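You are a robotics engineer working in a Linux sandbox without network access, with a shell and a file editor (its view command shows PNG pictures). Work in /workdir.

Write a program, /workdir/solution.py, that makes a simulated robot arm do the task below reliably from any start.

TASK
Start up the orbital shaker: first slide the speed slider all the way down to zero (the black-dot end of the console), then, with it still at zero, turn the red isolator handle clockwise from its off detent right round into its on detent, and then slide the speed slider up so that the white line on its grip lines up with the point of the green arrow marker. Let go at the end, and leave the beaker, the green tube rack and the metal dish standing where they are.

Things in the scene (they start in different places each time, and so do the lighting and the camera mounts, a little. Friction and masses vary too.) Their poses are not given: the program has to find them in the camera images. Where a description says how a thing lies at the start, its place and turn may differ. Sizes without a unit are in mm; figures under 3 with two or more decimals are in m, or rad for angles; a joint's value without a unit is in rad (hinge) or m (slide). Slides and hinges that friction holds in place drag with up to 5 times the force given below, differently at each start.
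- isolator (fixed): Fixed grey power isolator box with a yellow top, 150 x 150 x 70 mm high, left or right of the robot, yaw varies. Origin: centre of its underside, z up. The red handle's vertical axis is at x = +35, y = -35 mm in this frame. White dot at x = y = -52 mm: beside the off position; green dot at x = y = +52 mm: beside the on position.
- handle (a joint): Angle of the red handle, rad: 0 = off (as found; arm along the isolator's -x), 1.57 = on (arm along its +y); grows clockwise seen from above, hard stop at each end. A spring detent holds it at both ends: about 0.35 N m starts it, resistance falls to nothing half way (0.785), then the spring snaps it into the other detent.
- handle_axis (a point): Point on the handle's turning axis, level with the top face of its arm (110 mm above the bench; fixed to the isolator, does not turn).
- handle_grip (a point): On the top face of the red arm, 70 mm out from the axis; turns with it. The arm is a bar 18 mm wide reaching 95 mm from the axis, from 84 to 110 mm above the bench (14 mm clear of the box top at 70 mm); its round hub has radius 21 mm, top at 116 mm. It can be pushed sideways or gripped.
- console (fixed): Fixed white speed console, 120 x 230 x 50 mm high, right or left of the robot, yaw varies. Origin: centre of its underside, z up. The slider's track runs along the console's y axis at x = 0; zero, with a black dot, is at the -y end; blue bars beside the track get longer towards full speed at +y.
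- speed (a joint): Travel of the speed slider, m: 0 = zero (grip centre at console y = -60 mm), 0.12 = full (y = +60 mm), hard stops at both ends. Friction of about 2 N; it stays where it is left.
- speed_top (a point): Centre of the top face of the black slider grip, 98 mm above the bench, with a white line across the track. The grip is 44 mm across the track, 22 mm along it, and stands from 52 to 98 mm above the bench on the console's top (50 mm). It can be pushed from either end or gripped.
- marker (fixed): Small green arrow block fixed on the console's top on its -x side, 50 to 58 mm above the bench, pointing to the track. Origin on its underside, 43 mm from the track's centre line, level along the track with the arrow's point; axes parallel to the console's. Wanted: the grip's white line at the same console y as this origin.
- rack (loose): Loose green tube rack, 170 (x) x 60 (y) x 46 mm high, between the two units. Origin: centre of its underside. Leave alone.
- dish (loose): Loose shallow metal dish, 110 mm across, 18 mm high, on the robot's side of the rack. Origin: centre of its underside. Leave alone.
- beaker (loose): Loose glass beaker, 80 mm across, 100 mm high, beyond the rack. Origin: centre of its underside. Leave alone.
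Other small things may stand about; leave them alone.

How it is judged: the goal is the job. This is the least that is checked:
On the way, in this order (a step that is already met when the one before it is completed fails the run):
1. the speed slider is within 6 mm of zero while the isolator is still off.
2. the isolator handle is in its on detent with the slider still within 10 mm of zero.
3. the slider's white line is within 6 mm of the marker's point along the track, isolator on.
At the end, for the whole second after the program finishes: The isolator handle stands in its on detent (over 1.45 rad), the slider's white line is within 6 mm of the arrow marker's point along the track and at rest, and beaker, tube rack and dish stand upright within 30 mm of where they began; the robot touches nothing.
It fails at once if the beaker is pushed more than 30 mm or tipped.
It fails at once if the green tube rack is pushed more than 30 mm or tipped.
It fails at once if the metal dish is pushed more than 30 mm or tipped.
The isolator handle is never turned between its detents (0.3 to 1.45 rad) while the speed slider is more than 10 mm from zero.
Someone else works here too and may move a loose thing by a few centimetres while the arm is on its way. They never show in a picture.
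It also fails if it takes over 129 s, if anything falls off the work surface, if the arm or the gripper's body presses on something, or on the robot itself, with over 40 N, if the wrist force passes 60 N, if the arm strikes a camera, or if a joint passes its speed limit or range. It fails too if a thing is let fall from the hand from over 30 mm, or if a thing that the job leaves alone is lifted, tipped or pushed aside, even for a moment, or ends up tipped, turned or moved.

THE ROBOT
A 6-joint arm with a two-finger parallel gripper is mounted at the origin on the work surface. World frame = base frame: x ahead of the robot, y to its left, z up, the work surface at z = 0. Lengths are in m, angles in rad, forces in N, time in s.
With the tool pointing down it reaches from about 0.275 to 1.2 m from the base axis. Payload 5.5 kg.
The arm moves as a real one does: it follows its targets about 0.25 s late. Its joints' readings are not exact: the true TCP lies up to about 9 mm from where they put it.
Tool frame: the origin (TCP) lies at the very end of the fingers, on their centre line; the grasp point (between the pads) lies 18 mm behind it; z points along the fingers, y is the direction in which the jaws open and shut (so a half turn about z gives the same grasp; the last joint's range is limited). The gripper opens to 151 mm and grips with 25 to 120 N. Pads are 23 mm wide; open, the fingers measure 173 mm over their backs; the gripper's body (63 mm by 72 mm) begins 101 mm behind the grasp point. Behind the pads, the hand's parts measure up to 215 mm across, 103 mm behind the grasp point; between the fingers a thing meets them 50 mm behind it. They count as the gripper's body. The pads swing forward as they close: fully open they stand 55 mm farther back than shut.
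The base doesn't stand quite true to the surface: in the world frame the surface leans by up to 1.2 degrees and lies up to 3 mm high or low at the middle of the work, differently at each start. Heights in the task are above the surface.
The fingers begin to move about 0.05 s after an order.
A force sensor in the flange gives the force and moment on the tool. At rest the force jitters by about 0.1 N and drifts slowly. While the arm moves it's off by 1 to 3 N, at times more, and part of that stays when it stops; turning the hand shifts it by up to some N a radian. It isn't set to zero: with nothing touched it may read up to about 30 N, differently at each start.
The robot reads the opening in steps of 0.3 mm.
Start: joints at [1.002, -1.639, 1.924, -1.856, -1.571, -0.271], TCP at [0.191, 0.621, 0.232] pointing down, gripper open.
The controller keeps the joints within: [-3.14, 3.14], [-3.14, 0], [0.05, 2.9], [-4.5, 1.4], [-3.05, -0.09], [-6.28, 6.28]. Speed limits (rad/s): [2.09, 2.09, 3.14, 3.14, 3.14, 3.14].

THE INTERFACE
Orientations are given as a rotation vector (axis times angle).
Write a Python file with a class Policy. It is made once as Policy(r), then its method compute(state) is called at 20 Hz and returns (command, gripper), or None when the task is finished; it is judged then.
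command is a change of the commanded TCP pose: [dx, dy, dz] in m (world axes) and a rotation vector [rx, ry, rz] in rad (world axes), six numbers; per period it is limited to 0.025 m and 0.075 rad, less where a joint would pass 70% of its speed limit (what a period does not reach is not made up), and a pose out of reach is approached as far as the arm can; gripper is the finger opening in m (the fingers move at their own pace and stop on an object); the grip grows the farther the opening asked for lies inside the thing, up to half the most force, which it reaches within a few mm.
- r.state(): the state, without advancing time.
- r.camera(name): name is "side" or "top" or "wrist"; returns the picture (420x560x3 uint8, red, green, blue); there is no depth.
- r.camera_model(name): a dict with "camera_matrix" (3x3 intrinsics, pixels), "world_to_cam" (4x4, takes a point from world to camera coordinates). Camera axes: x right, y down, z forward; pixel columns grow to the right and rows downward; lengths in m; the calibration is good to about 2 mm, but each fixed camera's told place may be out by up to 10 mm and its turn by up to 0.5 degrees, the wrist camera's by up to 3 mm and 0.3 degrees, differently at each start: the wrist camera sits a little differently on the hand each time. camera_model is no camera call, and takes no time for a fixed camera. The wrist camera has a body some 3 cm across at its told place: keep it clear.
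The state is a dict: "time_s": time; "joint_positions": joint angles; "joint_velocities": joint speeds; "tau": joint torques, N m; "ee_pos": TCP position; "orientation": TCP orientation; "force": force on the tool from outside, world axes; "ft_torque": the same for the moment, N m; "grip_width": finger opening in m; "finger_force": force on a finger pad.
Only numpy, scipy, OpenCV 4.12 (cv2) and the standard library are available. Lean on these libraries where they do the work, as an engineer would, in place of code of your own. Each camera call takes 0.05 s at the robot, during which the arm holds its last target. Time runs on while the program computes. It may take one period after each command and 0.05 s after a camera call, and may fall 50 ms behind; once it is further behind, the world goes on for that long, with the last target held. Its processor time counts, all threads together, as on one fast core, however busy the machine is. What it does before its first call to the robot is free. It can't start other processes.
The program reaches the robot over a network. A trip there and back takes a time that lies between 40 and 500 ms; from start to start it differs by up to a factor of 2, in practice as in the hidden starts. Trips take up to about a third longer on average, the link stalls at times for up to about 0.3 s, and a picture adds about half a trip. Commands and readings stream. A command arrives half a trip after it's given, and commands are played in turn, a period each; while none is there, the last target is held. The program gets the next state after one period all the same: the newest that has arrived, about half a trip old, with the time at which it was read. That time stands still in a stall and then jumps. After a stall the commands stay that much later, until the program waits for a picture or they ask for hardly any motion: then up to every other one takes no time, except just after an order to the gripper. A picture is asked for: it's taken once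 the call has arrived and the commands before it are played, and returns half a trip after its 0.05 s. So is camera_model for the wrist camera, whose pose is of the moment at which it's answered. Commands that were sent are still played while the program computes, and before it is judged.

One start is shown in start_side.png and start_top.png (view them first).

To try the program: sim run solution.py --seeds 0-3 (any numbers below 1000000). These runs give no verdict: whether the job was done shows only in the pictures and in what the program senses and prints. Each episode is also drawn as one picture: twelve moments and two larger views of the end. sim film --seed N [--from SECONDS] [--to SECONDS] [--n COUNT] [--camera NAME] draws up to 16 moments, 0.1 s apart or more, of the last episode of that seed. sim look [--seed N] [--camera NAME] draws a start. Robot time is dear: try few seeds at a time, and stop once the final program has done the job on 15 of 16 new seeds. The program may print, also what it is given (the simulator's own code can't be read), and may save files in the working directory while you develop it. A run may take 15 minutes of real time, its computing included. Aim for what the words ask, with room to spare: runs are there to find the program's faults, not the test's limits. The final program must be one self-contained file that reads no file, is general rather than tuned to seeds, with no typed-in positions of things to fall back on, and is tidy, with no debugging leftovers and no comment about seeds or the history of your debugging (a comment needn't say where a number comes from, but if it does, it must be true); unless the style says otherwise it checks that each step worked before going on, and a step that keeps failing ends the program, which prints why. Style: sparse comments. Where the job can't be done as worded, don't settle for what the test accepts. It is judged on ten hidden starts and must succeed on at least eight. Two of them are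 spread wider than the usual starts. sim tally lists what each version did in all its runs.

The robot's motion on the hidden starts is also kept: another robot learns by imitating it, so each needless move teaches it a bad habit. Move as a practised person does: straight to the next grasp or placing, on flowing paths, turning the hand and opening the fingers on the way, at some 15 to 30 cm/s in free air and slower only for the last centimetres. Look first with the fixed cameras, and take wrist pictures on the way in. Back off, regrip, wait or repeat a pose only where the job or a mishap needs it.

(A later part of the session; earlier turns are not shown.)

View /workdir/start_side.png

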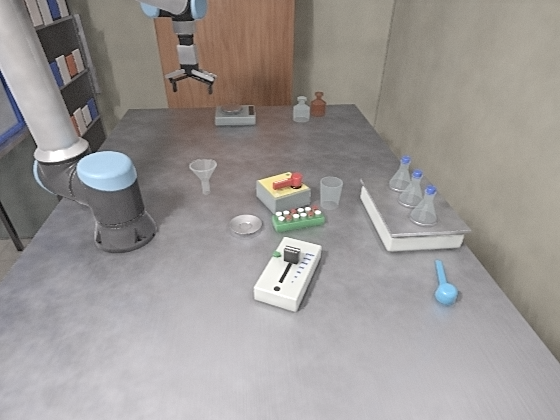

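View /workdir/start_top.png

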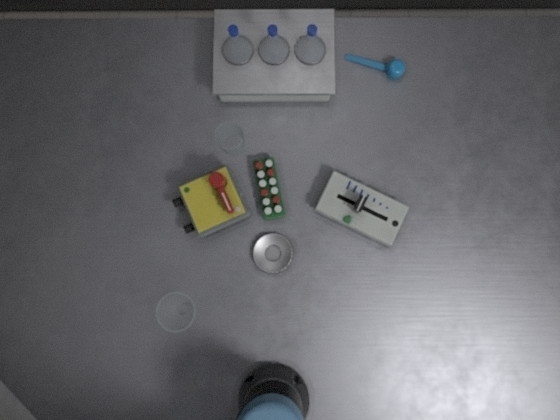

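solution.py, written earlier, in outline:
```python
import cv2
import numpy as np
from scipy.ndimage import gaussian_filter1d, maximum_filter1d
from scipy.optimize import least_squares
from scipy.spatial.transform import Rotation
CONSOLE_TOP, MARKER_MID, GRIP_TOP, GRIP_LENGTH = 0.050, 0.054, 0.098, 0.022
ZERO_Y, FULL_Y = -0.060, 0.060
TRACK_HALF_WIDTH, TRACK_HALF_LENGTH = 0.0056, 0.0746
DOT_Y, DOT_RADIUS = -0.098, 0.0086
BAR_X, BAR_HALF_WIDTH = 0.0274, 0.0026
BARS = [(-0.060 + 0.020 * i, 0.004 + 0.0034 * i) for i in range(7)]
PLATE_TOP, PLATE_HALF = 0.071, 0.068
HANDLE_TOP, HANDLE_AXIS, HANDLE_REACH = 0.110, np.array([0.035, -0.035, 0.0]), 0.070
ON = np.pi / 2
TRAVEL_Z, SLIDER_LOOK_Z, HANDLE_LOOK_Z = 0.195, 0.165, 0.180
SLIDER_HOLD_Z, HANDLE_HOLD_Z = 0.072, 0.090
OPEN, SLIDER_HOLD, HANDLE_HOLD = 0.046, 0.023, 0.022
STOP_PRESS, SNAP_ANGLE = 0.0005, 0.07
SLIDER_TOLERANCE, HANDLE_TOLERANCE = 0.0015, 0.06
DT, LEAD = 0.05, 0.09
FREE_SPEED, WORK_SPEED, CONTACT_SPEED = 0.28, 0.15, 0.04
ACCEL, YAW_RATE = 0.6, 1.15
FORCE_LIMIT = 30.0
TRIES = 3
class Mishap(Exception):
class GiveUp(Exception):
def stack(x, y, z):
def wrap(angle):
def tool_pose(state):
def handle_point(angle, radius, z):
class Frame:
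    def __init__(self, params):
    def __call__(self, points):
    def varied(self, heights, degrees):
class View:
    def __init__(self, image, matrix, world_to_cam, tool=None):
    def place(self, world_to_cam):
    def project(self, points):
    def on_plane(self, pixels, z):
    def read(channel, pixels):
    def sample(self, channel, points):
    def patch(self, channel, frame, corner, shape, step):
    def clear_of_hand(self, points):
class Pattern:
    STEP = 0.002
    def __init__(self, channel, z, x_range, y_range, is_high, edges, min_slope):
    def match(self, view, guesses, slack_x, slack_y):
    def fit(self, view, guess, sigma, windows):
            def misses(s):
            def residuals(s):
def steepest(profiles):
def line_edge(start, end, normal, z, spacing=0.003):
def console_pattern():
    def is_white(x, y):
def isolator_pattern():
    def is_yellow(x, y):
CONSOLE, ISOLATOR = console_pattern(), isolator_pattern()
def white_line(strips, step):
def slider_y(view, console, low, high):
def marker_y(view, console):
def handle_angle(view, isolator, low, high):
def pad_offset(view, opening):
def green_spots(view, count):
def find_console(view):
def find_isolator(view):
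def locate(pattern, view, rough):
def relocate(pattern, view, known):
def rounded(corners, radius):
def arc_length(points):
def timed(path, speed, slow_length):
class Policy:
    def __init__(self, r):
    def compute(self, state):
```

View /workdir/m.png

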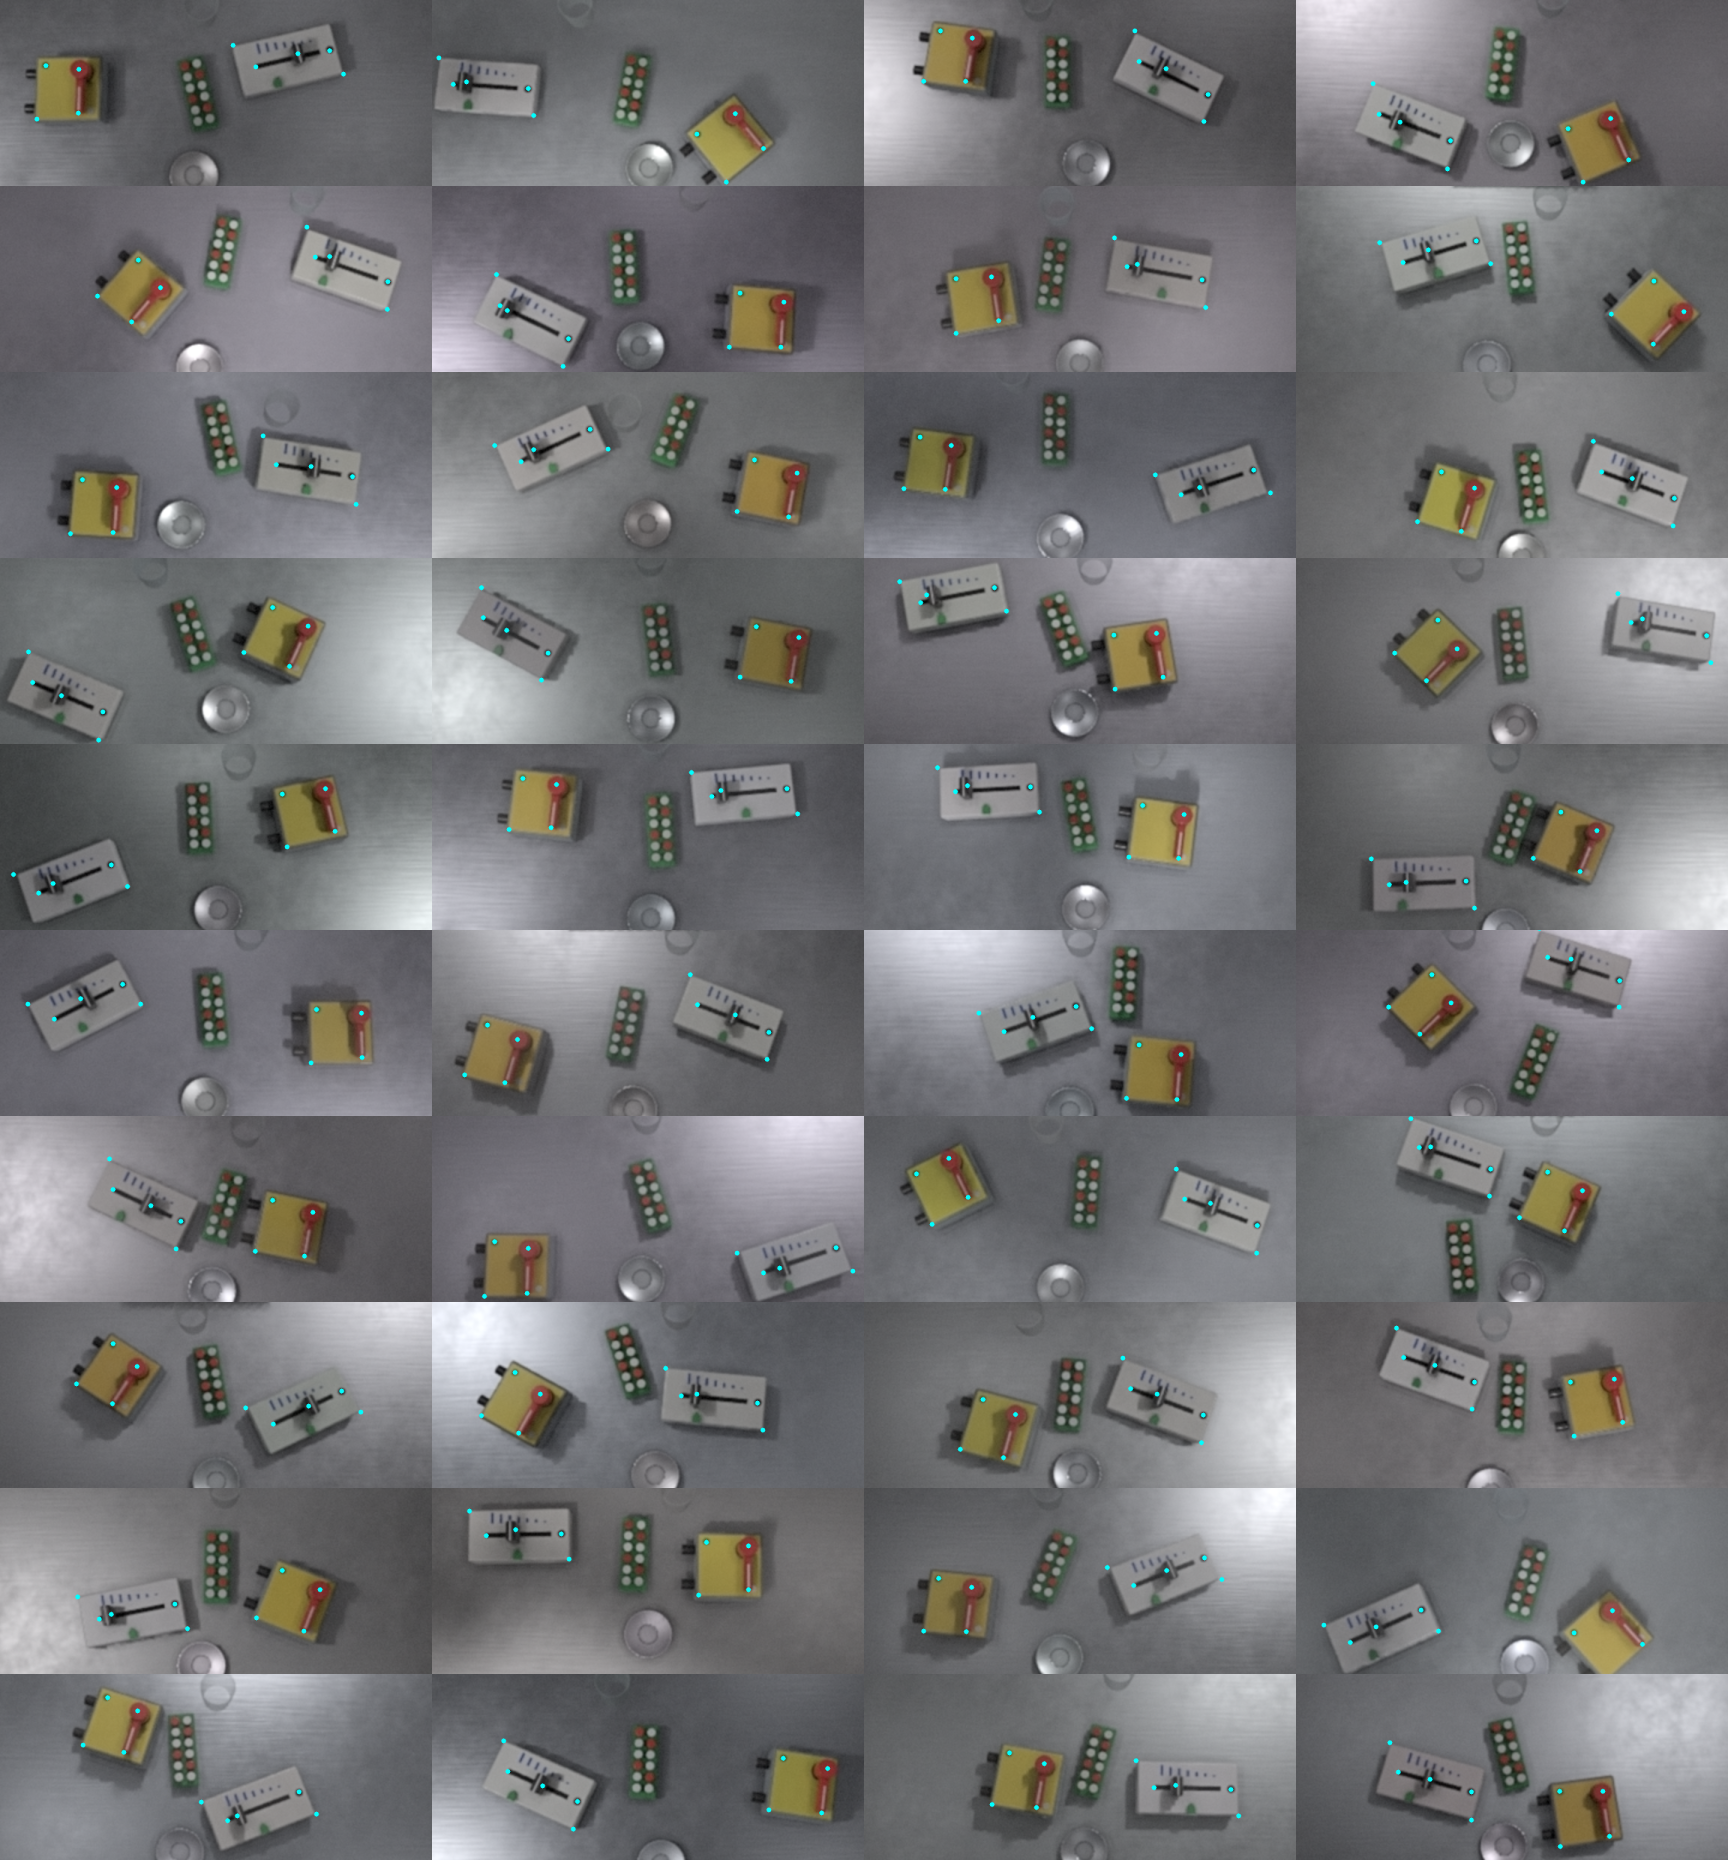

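```bash
cd /workdir; cat > dev/tail.py <<'E'

import pickle, os, time
_P = Policy
_rec = dict(log=[], shots=[], ev=[])
def _spy(name):
    f = globals()[name]
    def g(*a):
        v = f(*a)
        w = v[0] if isinstance(v, tuple) else v
        print(' ', name, np.round(w.params, 4).tolist() if isinstance(w, Frame) else round(float(w), 4), v[1] if isinstance(v, tuple) else '')
        return v
    globals()[name] = g
for _n in 'find_console find_isolator locate relocate slider_y marker_y handle_angle pad_offset'.split(): _spy(_n)
class Policy(_P):
    def compute(self, state):
        c = super().compute(state)
        if c is None:
            pickle.dump(_rec, open(f'/workdir/data/run_{_rec["id"]}.pkl', 'wb')); print('id', _rec['id'])
        else:
            _rec.setdefault('id', '%06d' % (abs(state['force'][0]) * 1e9 % 1e6))
            _rec['log'].append((state, self.pose.copy(), self.opening))
        return c
    def wrist_view(self):
        v = super().wrist_view()
        _rec['shots'].append(dict(im=v.image.astype(np.uint8), K=self.wrist_matrix, tc=self.tool_to_cam.copy(), st=self.state, n=len(_rec['log']), con=self.console.params, iso=self.isolator.params))
        print(' shot t=%.2f' % self.state['time_s'], 'err', np.round((self.state['ee_pos'] - self.pose[:3]) * 1e3, 1), 'w', round(self.state['grip_width'], 4))
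        return v
E
cat > dev/mk.sh <<'E'
cat /workdir/solution.py /workdir/dev/tail.py $1 > /workdir/dev/logged.py
E
cat > dev/plot.py <<'E'
import sys,pickle,numpy as np,cv2
sys.path.insert(0,'/workdir')
from solution import *
rows=[]
for id in sys.argv[1:]:
    R=pickle.load(open(f'/workdir/data/run_{id}.pkl','rb')); L=R['log']
    t=np.array([l[0]['time_s'] for l in L]); p=np.array([l[0]['ee_pos'] for l in L]); F=np.array([tool_pose(l[0])[:3,:3].T@l[0]['force'] for l in L]); F-=F[0]
    k=np.r_[True,np.diff(t)>0]; v=np.r_[0,np.linalg.norm(np.diff(p[k],axis=0),axis=1)/np.diff(t[k])]
    im=np.full((330,1680,3),255,np.uint8); X=lambda t:t/30*1680
    for s in range(30): cv2.line(im,(int(X(s)),0),(int(X(s)),330),(230,)*3); cv2.putText(im,str(s),(int(X(s)),10),0,.35,(0,0,0))
    def pl(t,y,c): cv2.polylines(im,[np.c_[X(t),y].astype(np.int32)],False,c,1,cv2.LINE_AA)
    for g in (-20,-10,0,10,20): pl(np.array([0,30]),np.full(2,90-3*g),(220,)*3)
    for i,c in enumerate([(0,0,255),(0,160,0),(255,0,0)]): pl(t,90-3*F[:,i],c)
    pl(t[k],325-v*500,(0,0,0)); pl(t,325-p[:,2]*700,(255,100,0)); pl(t,325-np.array([l[0]['grip_width'] for l in L])*1000,(200,0,200))
    rows.append(im); S=[cv2.resize(s['im'][90:300,120:400,::-1],(336,252)) for s in R['shots']][:5]
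    rows.append(np.hstack(S+[S[0]*0]*(5-len(S))))
cv2.imwrite('/workdir/m.png',np.vstack(rows))
E
sh dev/mk.sh; sim run dev/logged.py --seeds 0-1 | tee out.txt; python3 dev/plot.py $(awk '$1=="id"{print $2}' out.txt)
```

View /workdir/m.png

```text
seed 0: ran (27.39 s)
  peaks (forces smoothed over 0.04 s; joint_speed as a share of its limit): {'wrist_N': 13.46, 'joint_speed': 0.39}
  printed:
      find_console [0.6255, -0.1897, 0.0, 0.0, 0.0, 0.2269] -0.015999999999999945
      find_isolator [0.5613, 0.3054, 0.0, 0.0, 0.0, 6.2784] 
     shot t=6.02 err [-0.1  0.1  0.1] w 0.0461
      pad_offset 0.0007 
      locate [0.6271, -0.195, 0.0086, -0.0008, 0.0007, 0.2277] 
      slider_y -0.0174 
      marker_y 0.0378 
     shot t=9.21 err [-0.   0.1  0. ] w 0.0461
      relocate [0.6259, -0.194, 0.0086, -0.0008, 0.0007, 0.225] 
      slider_y -0.0599 
     shot t=12.97 err [ 0.  -0.2  0. ] w 0.0461
      locate [0.5577, 0.3025, 0.0148, 0.0, -0.0018, 6.2817] 
      handle_angle -0.0065 
     shot t=16.93 err [-0.  0.  0.] w 0.0461
      relocate [0.5554, 0.3, 0.0154, 0.0001, -0.0019, 6.2764] 
      handle_angle 1.5648 
     shot t=22.98 err [ 0. -0.  0.] w 0.0461
      relocate [0.6259, -0.1937, 0.0084, -0.0008, 0.0007, 0.2259] 
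      slider_y 0.0337 
     shot t=24.59 err [-0.  0.  0.] w 0.0461
      relocate [0.626, -0.1938, 0.0084, -0.0008, 0.0007, 0.2255] 
      slider_y 0.0389 
    done: slider +1.0 mm from the marker, isolator on
    id 526645
seed 1: ran (25.52 s)
  peaks (forces smoothed over 0.04 s; joint_speed as a share of its limit): {'wrist_N': 9.98, 'joint_speed': 0.48}
  printed:
      find_console [0.5639, 0.3691, 0.0, 0.0, 0.0, -0.0698] 0.026000000000000092
      find_isolator [0.4318, -0.188, 0.0, 0.0, 0.0, 0.6551] 
     shot t=4.17 err [-0.1  0.   0. ] w 0.0461
      pad_offset -0.0034 
      locate [0.5822, 0.3572, 0.005, -0.0017, 0.0015, -0.0906] 
      slider_y 0.0391 
      marker_y 0.034 
     shot t=7.79 err [ 0. -0.  0.] w 0.0461
      relocate [0.5813, 0.3583, 0.0051, -0.0017, 0.0015, -0.0952] 
      slider_y -0.0594 
     shot t=11.60 err [0.  0.1 0. ] w 0.0461
      locate [0.4442, -0.2031, 0.009, -0.0002, 0.0001, 0.647] 
      handle_angle 0.0053 
     shot t=15.66 err [-0. -0. -0.] w 0.0461
      relocate [0.4455, -0.2035, 0.0091, -0.0002, 0.0001, 0.6431] 
      handle_angle 1.5753 
     shot t=21.25 err [ 0. -0.  0.] w 0.0461
      relocate [0.5803, 0.3584, 0.0059, -0.0017, 0.0015, -0.0965] 
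      slider_y 0.032 
     shot t=22.72 err [ 0. -0. -0.] w 0.0461
      relocate [0.5802, 0.3583, 0.0059, -0.0017, 0.0015, -0.0964] 
      slider_y 0.035 
    done: slider +1.0 mm from the marker, isolator on
    id 473093
seed 0 drawn, picture: /workdir/pics/film_4_0.png
seed 1 drawn, picture: /workdir/pics/film_4_1.png
2 run
```

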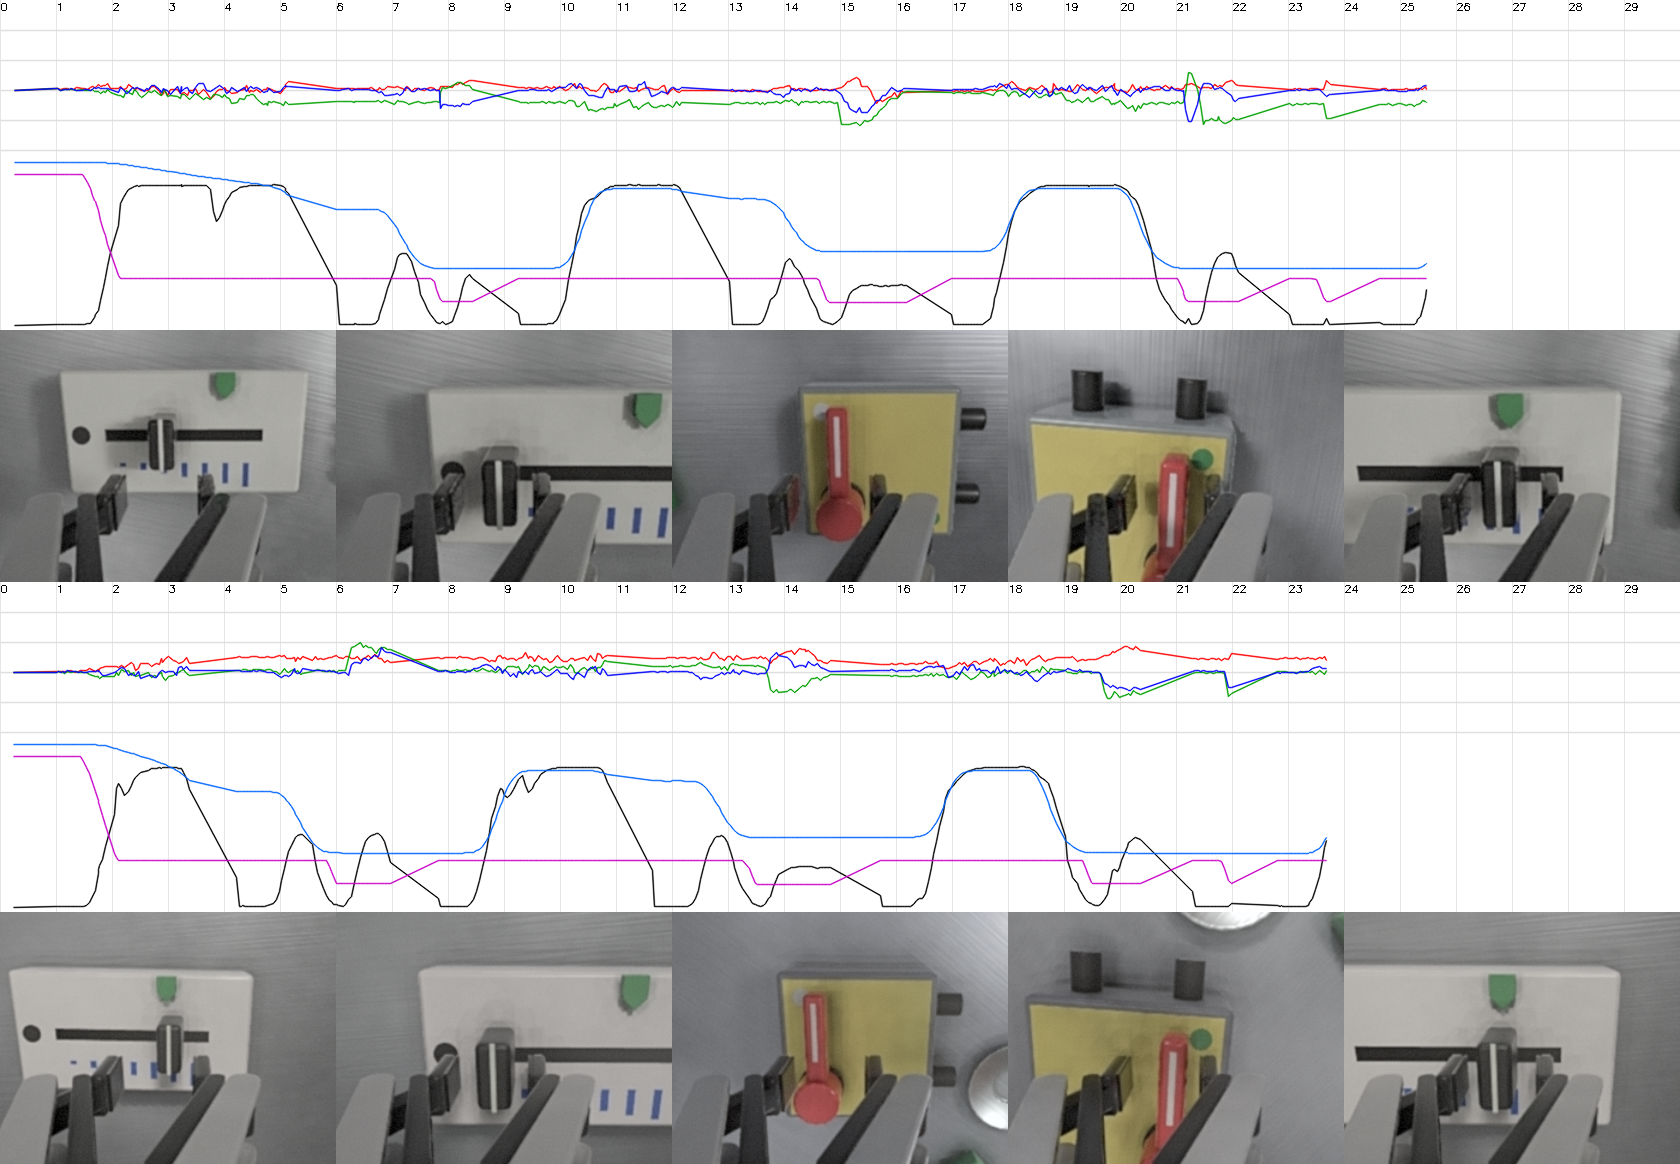

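```bash
cd /workdir; cat > dev/dyn2.py <<'E'
import pickle,sys,numpy as np
from scipy import signal,optimize
np.set_printoptions(precision=3,suppress=True,linewidth=160)
for id in sys.argv[1:]:
  R=pickle.load(open(f'data/run_{id}.pkl','rb')); L=R['log']
  t=np.array([l[0]['time_s'] for l in L]);p=np.array([l[0]['ee_pos'] for l in L]);c=np.array([l[1][:3] for l in L])
  for sh in R['shots'][:5]:
    a=sh['n']; b=a+36
    if b>len(L): continue
    u=c[a:b,2]-c[a-1,2]; T=np.arange(0,3,.005)
    U=np.interp(T,np.arange(b-a+1)*.05,np.r_[0,u])
    if abs(u).max()<.02: continue
    def f(x):
        y=U
        for tau in x[1:]: al=np.exp(-.005/tau); y=signal.lfilter([1-al],[1,-al],y)
        return (np.interp(t[a:b]-t[a]-x[0],T,y)+c[a-1,2]-p[a:b,2])*1000
    r=optimize.least_squares(f,[.3,.12,.05],bounds=([0,.002,.002],[2,1,1])); print(a,b,u[-1].round(3),r.x,abs(r.fun).max().round(2))
  a=R['shots'][4]['n']
  for i in range(a-36,a+2): print(i,round(t[i],3),(c[i]-c[a-1])*1e3,(p[i]-c[a-1])*1e3,L[i][2],round(L[i][0]['grip_width'],4),L[i][0]['force'].round(1),round(L[i][0]['finger_force'],1))
E
python3 dev/dyn2.py 526645 473093
```

```text
84 120 -0.084 [1.447 0.125 0.052] 20.52
132 168 0.114 [1.355 0.092 0.092] 0.34
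193 229 -0.075 [1.302 0.123 0.123] 10.6
257 293 0.09 [1.296 0.098 0.088] 0.27
361 397 0.084 [2.    0.505 0.505] 1.13
325 20.325 [ 22.182 -95.732  -0.471] [ 22.511 -87.415  68.624] 0.046 0.0461 [ -5.3  -5.  -10.1] 0.0
326 20.367 [ 22.182 -95.732  -0.176] [ 22.598 -90.231  59.623] 0.046 0.0461 [-6.3 -6.2 -8.7] 0.0
327 20.367 [ 22.182 -95.732   0.063] [ 22.598 -90.231  59.623] 0.046 0.0461 [-6.3 -6.2 -8.7] 0.0
328 20.417 [ 22.182 -95.732   0.063] [ 22.586 -92.396  49.362] 0.023 0.0461 [ -5.3  -4.5 -10.1] 0.0
329 20.467 [ 22.182 -95.732   0.063] [ 22.505 -93.701  40.102] 0.023 0.0461 [ -6.3  -5.1 -10. ] 0.0
330 20.558 [ 22.182 -95.732   0.063] [ 22.338 -94.87   26.37 ] 0.023 0.0461 [ -5.7  -4.2 -10.5] 0.0
331 20.608 [ 22.182 -95.732   0.063] [ 22.289 -95.175  20.712] 0.023 0.0461 [ -5.   -4.3 -10.8] 0.0
332 20.658 [ 22.048 -95.154   0.063] [ 22.203 -95.332  16.205] 0.023 0.0461 [ -5.5  -4.8 -10.7] 0.0
333 20.708 [ 21.826 -94.197   0.062] [ 22.173 -95.448  12.614] 0.023 0.0461 [ -5.6  -4.1 -10.7] 0.0
334 20.758 [ 21.184 -91.428   0.06 ] [ 22.172 -95.539   9.7  ] 0.023 0.0461 [ -6.3  -4.5 -10.1] 0.0
335 20.808 [ 20.121 -86.837   0.057] [ 22.173 -95.605   7.269] 0.023 0.0461 [-6.8 -4.7 -9.4] 0.0
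336 20.875 [ 18.682 -80.627   0.053] [ 22.163 -95.636   4.645] 0.023 0.0461 [-5.7 -4.8 -9.5] 0.0
337 20.925 [ 16.958 -73.19    0.048] [ 22.129 -95.661   3.123] 0.023 0.0461 [ -6.5  -4.5 -10.5] 0.0
338 20.975 [ 15.1   -65.171   0.043] [ 22.124 -95.651   1.988] 0.023 0.0461 [-5.5 -4.5 -9.9] 0.0
339 21.025 [ 13.27  -57.273   0.038] [ 22.123 -95.674   1.257] 0.023 0.0461 [-6.1 -4.  -9.4] 0.0
340 21.075 [ 11.524 -49.738   0.033] [ 22.145 -95.664   0.806] 0.023 0.0409 [-5.5 -4.4 -9.6] 0.0
341 21.125 [  9.823 -42.396   0.028] [ 22.124 -95.679   0.498] 0.023 0.033 [-6.  -4.4 -9.3] 0.0
342 21.133 [  8.13  -35.089   0.023] [ 22.164 -95.687   0.522] 0.023 0.0318 [-5.8 -4.3 -9.5] 0.0
343 21.175 [  6.442 -27.804   0.018] [ 22.151 -95.689   0.363] 0.023 0.0251 [-7.9 -1.5 -3.2] 2.9
344 21.225 [  4.798 -20.708   0.014] [ 22.079 -95.059   0.271] 0.023 0.0233 [-9.5  5.2  0.8] 5.2
345 21.275 [  3.317 -14.317   0.009] [ 22.083 -94.969   0.234] 0.023 0.023 [-9.8  4.7  0.6] 4.9
346 21.383 [ 2.17  -9.366  0.006] [ 22.046 -94.581   0.186] 0.023 0.023 [-7.5 -0.3 -4.8] 2.2
347 21.433 [ 1.437 -6.2    0.004] [ 21.876 -94.026   0.186] 0.023 0.023 [-5.7 -5.1 -9.4] 0.0
348 21.483 [ 1.025 -4.422  0.003] [ 21.559 -92.616   0.255] 0.023 0.023 [ -4.7 -11.4 -11.8] 2.6
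349 21.533 [ 0.741 -3.198  0.002] [ 20.943 -90.033   0.255] 0.023 0.023 [ -4.9 -10.2 -11.8] 2.6
350 21.583 [ 0.423 -1.826  0.001] [ 20.06  -86.1     0.274] 0.023 0.023 [ -4.8 -10.4 -11.8] 2.7
351 21.642 [ 0.072 -0.311  0.   ] [ 18.696 -80.106   0.277] 0.023 0.023 [ -4.5  -9.5 -11.5] 2.8
352 21.692 [-0.17   0.734 -0.   ] [ 17.352 -74.133   0.317] 0.023 0.023 [ -5.9 -10.5 -10. ] 2.8
353 21.742 [-0.203  0.878 -0.001] [ 15.833 -67.566   0.295] 0.023 0.023 [ -5.2 -10.2 -10.3] 2.8
354 21.75 [-0.107  0.463 -0.   ] [ 15.556 -66.46    0.285] 0.023 0.023 [ -5.4  -9.  -10.3] 2.8
355 21.775 [-0.028  0.121 -0.   ] [ 14.786 -63.046   0.303] 0.023 0.023 [ -5.5  -9.9 -10.7] 2.9
356 21.825 [0. 0. 0.] [ 13.205 -56.107   0.329] 0.023 0.023 [ -4.8 -11.  -10.3] 2.9
357 21.875 [0. 0. 0.] [ 11.59  -49.033   0.348] 0.046 0.023 [ -6.3 -11.6  -9.3] 2.9
358 21.983 [0. 0. 0.] [  8.159 -33.885   0.442] 0.046 0.023 [ -7.2 -10.7  -8. ] 2.8
359 22.033 [0. 0. 0.] [  6.699 -27.432   0.491] 0.046 0.023 [-7.  -9.6 -6.4] 2.8
360 22.067 [0. 0. 0.] [  5.836 -23.53    0.55 ] 0.046 0.023 [ -5.7 -10.2  -5.9] 2.8
361 22.117 [0. 0. 0.] [  4.623 -18.43    0.542] 0.023 0.023 [ -5.7 -10.1  -6.8] 2.7
362 23.025 [0. 0. 0.] [ 0.008 -0.008  0.014] 0.023 0.0461 [-5.5 -4.7 -9.6] 0.0
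49 85 -0.088 [1.353 0.082 0.106] 15.71
105 141 0.118 [1.288 0.101 0.101] 0.8
167 203 -0.081 [1.387 0.056 0.123] 8.75
231 267 0.096 [1.446 0.097 0.097] 1.41
290 18.617 [ -8.499 -93.524  -0.408] [ -12.475 -114.004   93.555] 0.046 0.0461 [ 2.1  4.2 -1. ] 0.0
291 18.667 [ -8.499 -93.524  -0.129] [ -10.648 -107.065   83.131] 0.046 0.0461 [ 2.5  3.2 -1.7] 0.0
292 18.717 [ -8.499 -93.524   0.096] [  -9.538 -102.156   71.836] 0.046 0.0461 [ 1.7  2.1 -2.2] 0.0
293 18.717 [ -8.499 -93.524   0.174] [  -9.538 -102.156   71.836] 0.046 0.0461 [ 1.7  2.1 -2.2] 0.0
294 18.717 [ -8.499 -93.524   0.174] [  -9.538 -102.156   71.836] 0.023 0.0461 [ 1.7  2.1 -2.2] 0.0
295 18.758 [ -8.499 -93.524   0.174] [ -8.904 -99.337  62.488] 0.023 0.0461 [ 1.6  3.6 -1.5] 0.0
296 18.808 [ -8.499 -93.524   0.174] [ -8.53  -97.131  51.765] 0.023 0.0461 [ 1.4  3.2 -2.8] 0.0
297 18.858 [ -8.499 -93.524   0.174] [ -8.384 -95.777  42.009] 0.023 0.0461 [ 1.2  3.4 -2.2] 0.0
298 19.025 [ -8.445 -92.932   0.173] [ -8.4   -94.038  18.631] 0.023 0.0461 [ 0.8  2.9 -3.1] 0.0
299 19.058 [ -8.356 -91.953   0.171] [ -8.507 -93.93   15.549] 0.023 0.0461 [ 0.8  2.4 -3.6] 0.0
300 19.108 [ -8.099 -89.123   0.166] [ -8.514 -93.794  11.845] 0.023 0.0461 [ 1.   2.4 -3.4] 0.0
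301 19.158 [ -7.673 -84.43    0.157] [ -8.525 -93.699   8.85 ] 0.023 0.0461 [ 0.5  1.9 -2.9] 0.0
302 19.233 [ -7.096 -78.082   0.145] [ -8.539 -93.618   5.35 ] 0.023 0.0461 [ 2.1  2.  -2.8] 0.0
303 19.283 [ -6.405 -70.479   0.131] [ -8.543 -93.611   3.645] 0.023 0.0461 [ 2.   2.6 -3.2] 0.0
304 19.333 [ -5.66  -62.282   0.116] [ -8.583 -93.583   2.407] 0.023 0.0461 [ 1.4  2.4 -2.5] 0.0
305 19.383 [ -4.926 -54.207   0.101] [ -8.573 -93.584   1.608] 0.023 0.0397 [ 1.9  2.6 -2.7] 0.0
306 19.433 [ -4.226 -46.505   0.087] [ -8.529 -93.552   1.149] 0.023 0.0318 [ 1.5  2.5 -2.5] 0.0
307 19.483 [ -3.544 -38.999   0.073] [ -8.535 -93.55    0.785] 0.023 0.0242 [ 1.5  1.8 -2.7] 0.0
308 19.517 [ -2.866 -31.534   0.059] [ -8.54  -93.562   0.628] 0.023 0.023 [ 1.4  2.2 -2.3] 0.0
309 19.558 [ -2.195 -24.152   0.045] [ -8.509 -93.537   0.523] 0.023 0.023 [ 1.4  2.3 -2.4] 0.0
310 19.608 [ -1.565 -17.216   0.032] [ -8.503 -93.463   0.38 ] 0.023 0.023 [ 1.2  2.2 -2.3] 0.0
311 19.658 [ -1.041 -11.456   0.021] [ -8.466 -93.233   0.331] 0.023 0.023 [ 0.8  1.9 -2.1] 0.0
312 19.725 [-0.678 -7.462  0.014] [ -8.377 -92.302   0.255] 0.023 0.023 [-0.5 -4.   1.2] 3.2
313 19.775 [-0.466 -5.123  0.01 ] [ -8.221 -91.015   0.236] 0.023 0.023 [-0.6 -6.3  1.7] 3.5
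314 19.825 [-0.34  -3.744  0.007] [ -7.946 -88.365   0.245] 0.023 0.023 [-0.8 -6.1  2.6] 3.6
315 19.858 [-0.224 -2.467  0.005] [ -7.717 -85.972   0.237] 0.023 0.023 [-1.7 -5.2  2. ] 3.6
316 19.908 [-0.084 -0.92   0.002] [ -7.363 -82.259   0.262] 0.023 0.023 [-1.4 -3.8  2.4] 3.6
317 19.958 [ 0.041  0.45  -0.001] [ -7.027 -78.745   0.251] 0.023 0.023 [-2.  -4.7  2.9] 3.6
318 19.992 [ 0.089  0.976 -0.002] [ -6.784 -76.123   0.24 ] 0.023 0.023 [-2.4 -5.7  2.6] 3.6
319 20.033 [ 0.061  0.672 -0.001] [ -6.428 -72.268   0.227] 0.023 0.023 [-2.8 -5.5  2.9] 3.7
320 20.083 [ 0.02   0.225 -0.   ] [ -5.912 -66.921   0.216] 0.023 0.023 [-3.4 -4.9  3. ] 3.7
321 20.133 [0. 0. 0.] [ -5.338 -60.879   0.212] 0.023 0.023 [-3.3 -4.6  3.5] 3.7
322 20.158 [0. 0. 0.] [ -5.047 -57.677   0.209] 0.046 0.023 [-3.  -4.4  3.8] 3.8
323 20.183 [0. 0. 0.] [ -4.731 -54.413   0.194] 0.046 0.023 [-2.7 -5.1  3.6] 3.8
324 20.233 [0. 0. 0.] [ -4.12  -47.615   0.187] 0.046 0.023 [-2.3 -3.3  2.8] 3.8
325 20.283 [0. 0. 0.] [ -3.496 -40.683   0.149] 0.046 0.023 [-3.3 -4.1  2.6] 3.8
326 20.367 [0. 0. 0.] [ -2.455 -29.465   0.127] 0.023 0.023 [-2.2 -4.8  3.2] 3.7
327 21.3 [0. 0. 0.] [-0.005 -0.019 -0.005] 0.023 0.0461 [ 1.3  2.1 -2.8] 0.0
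```

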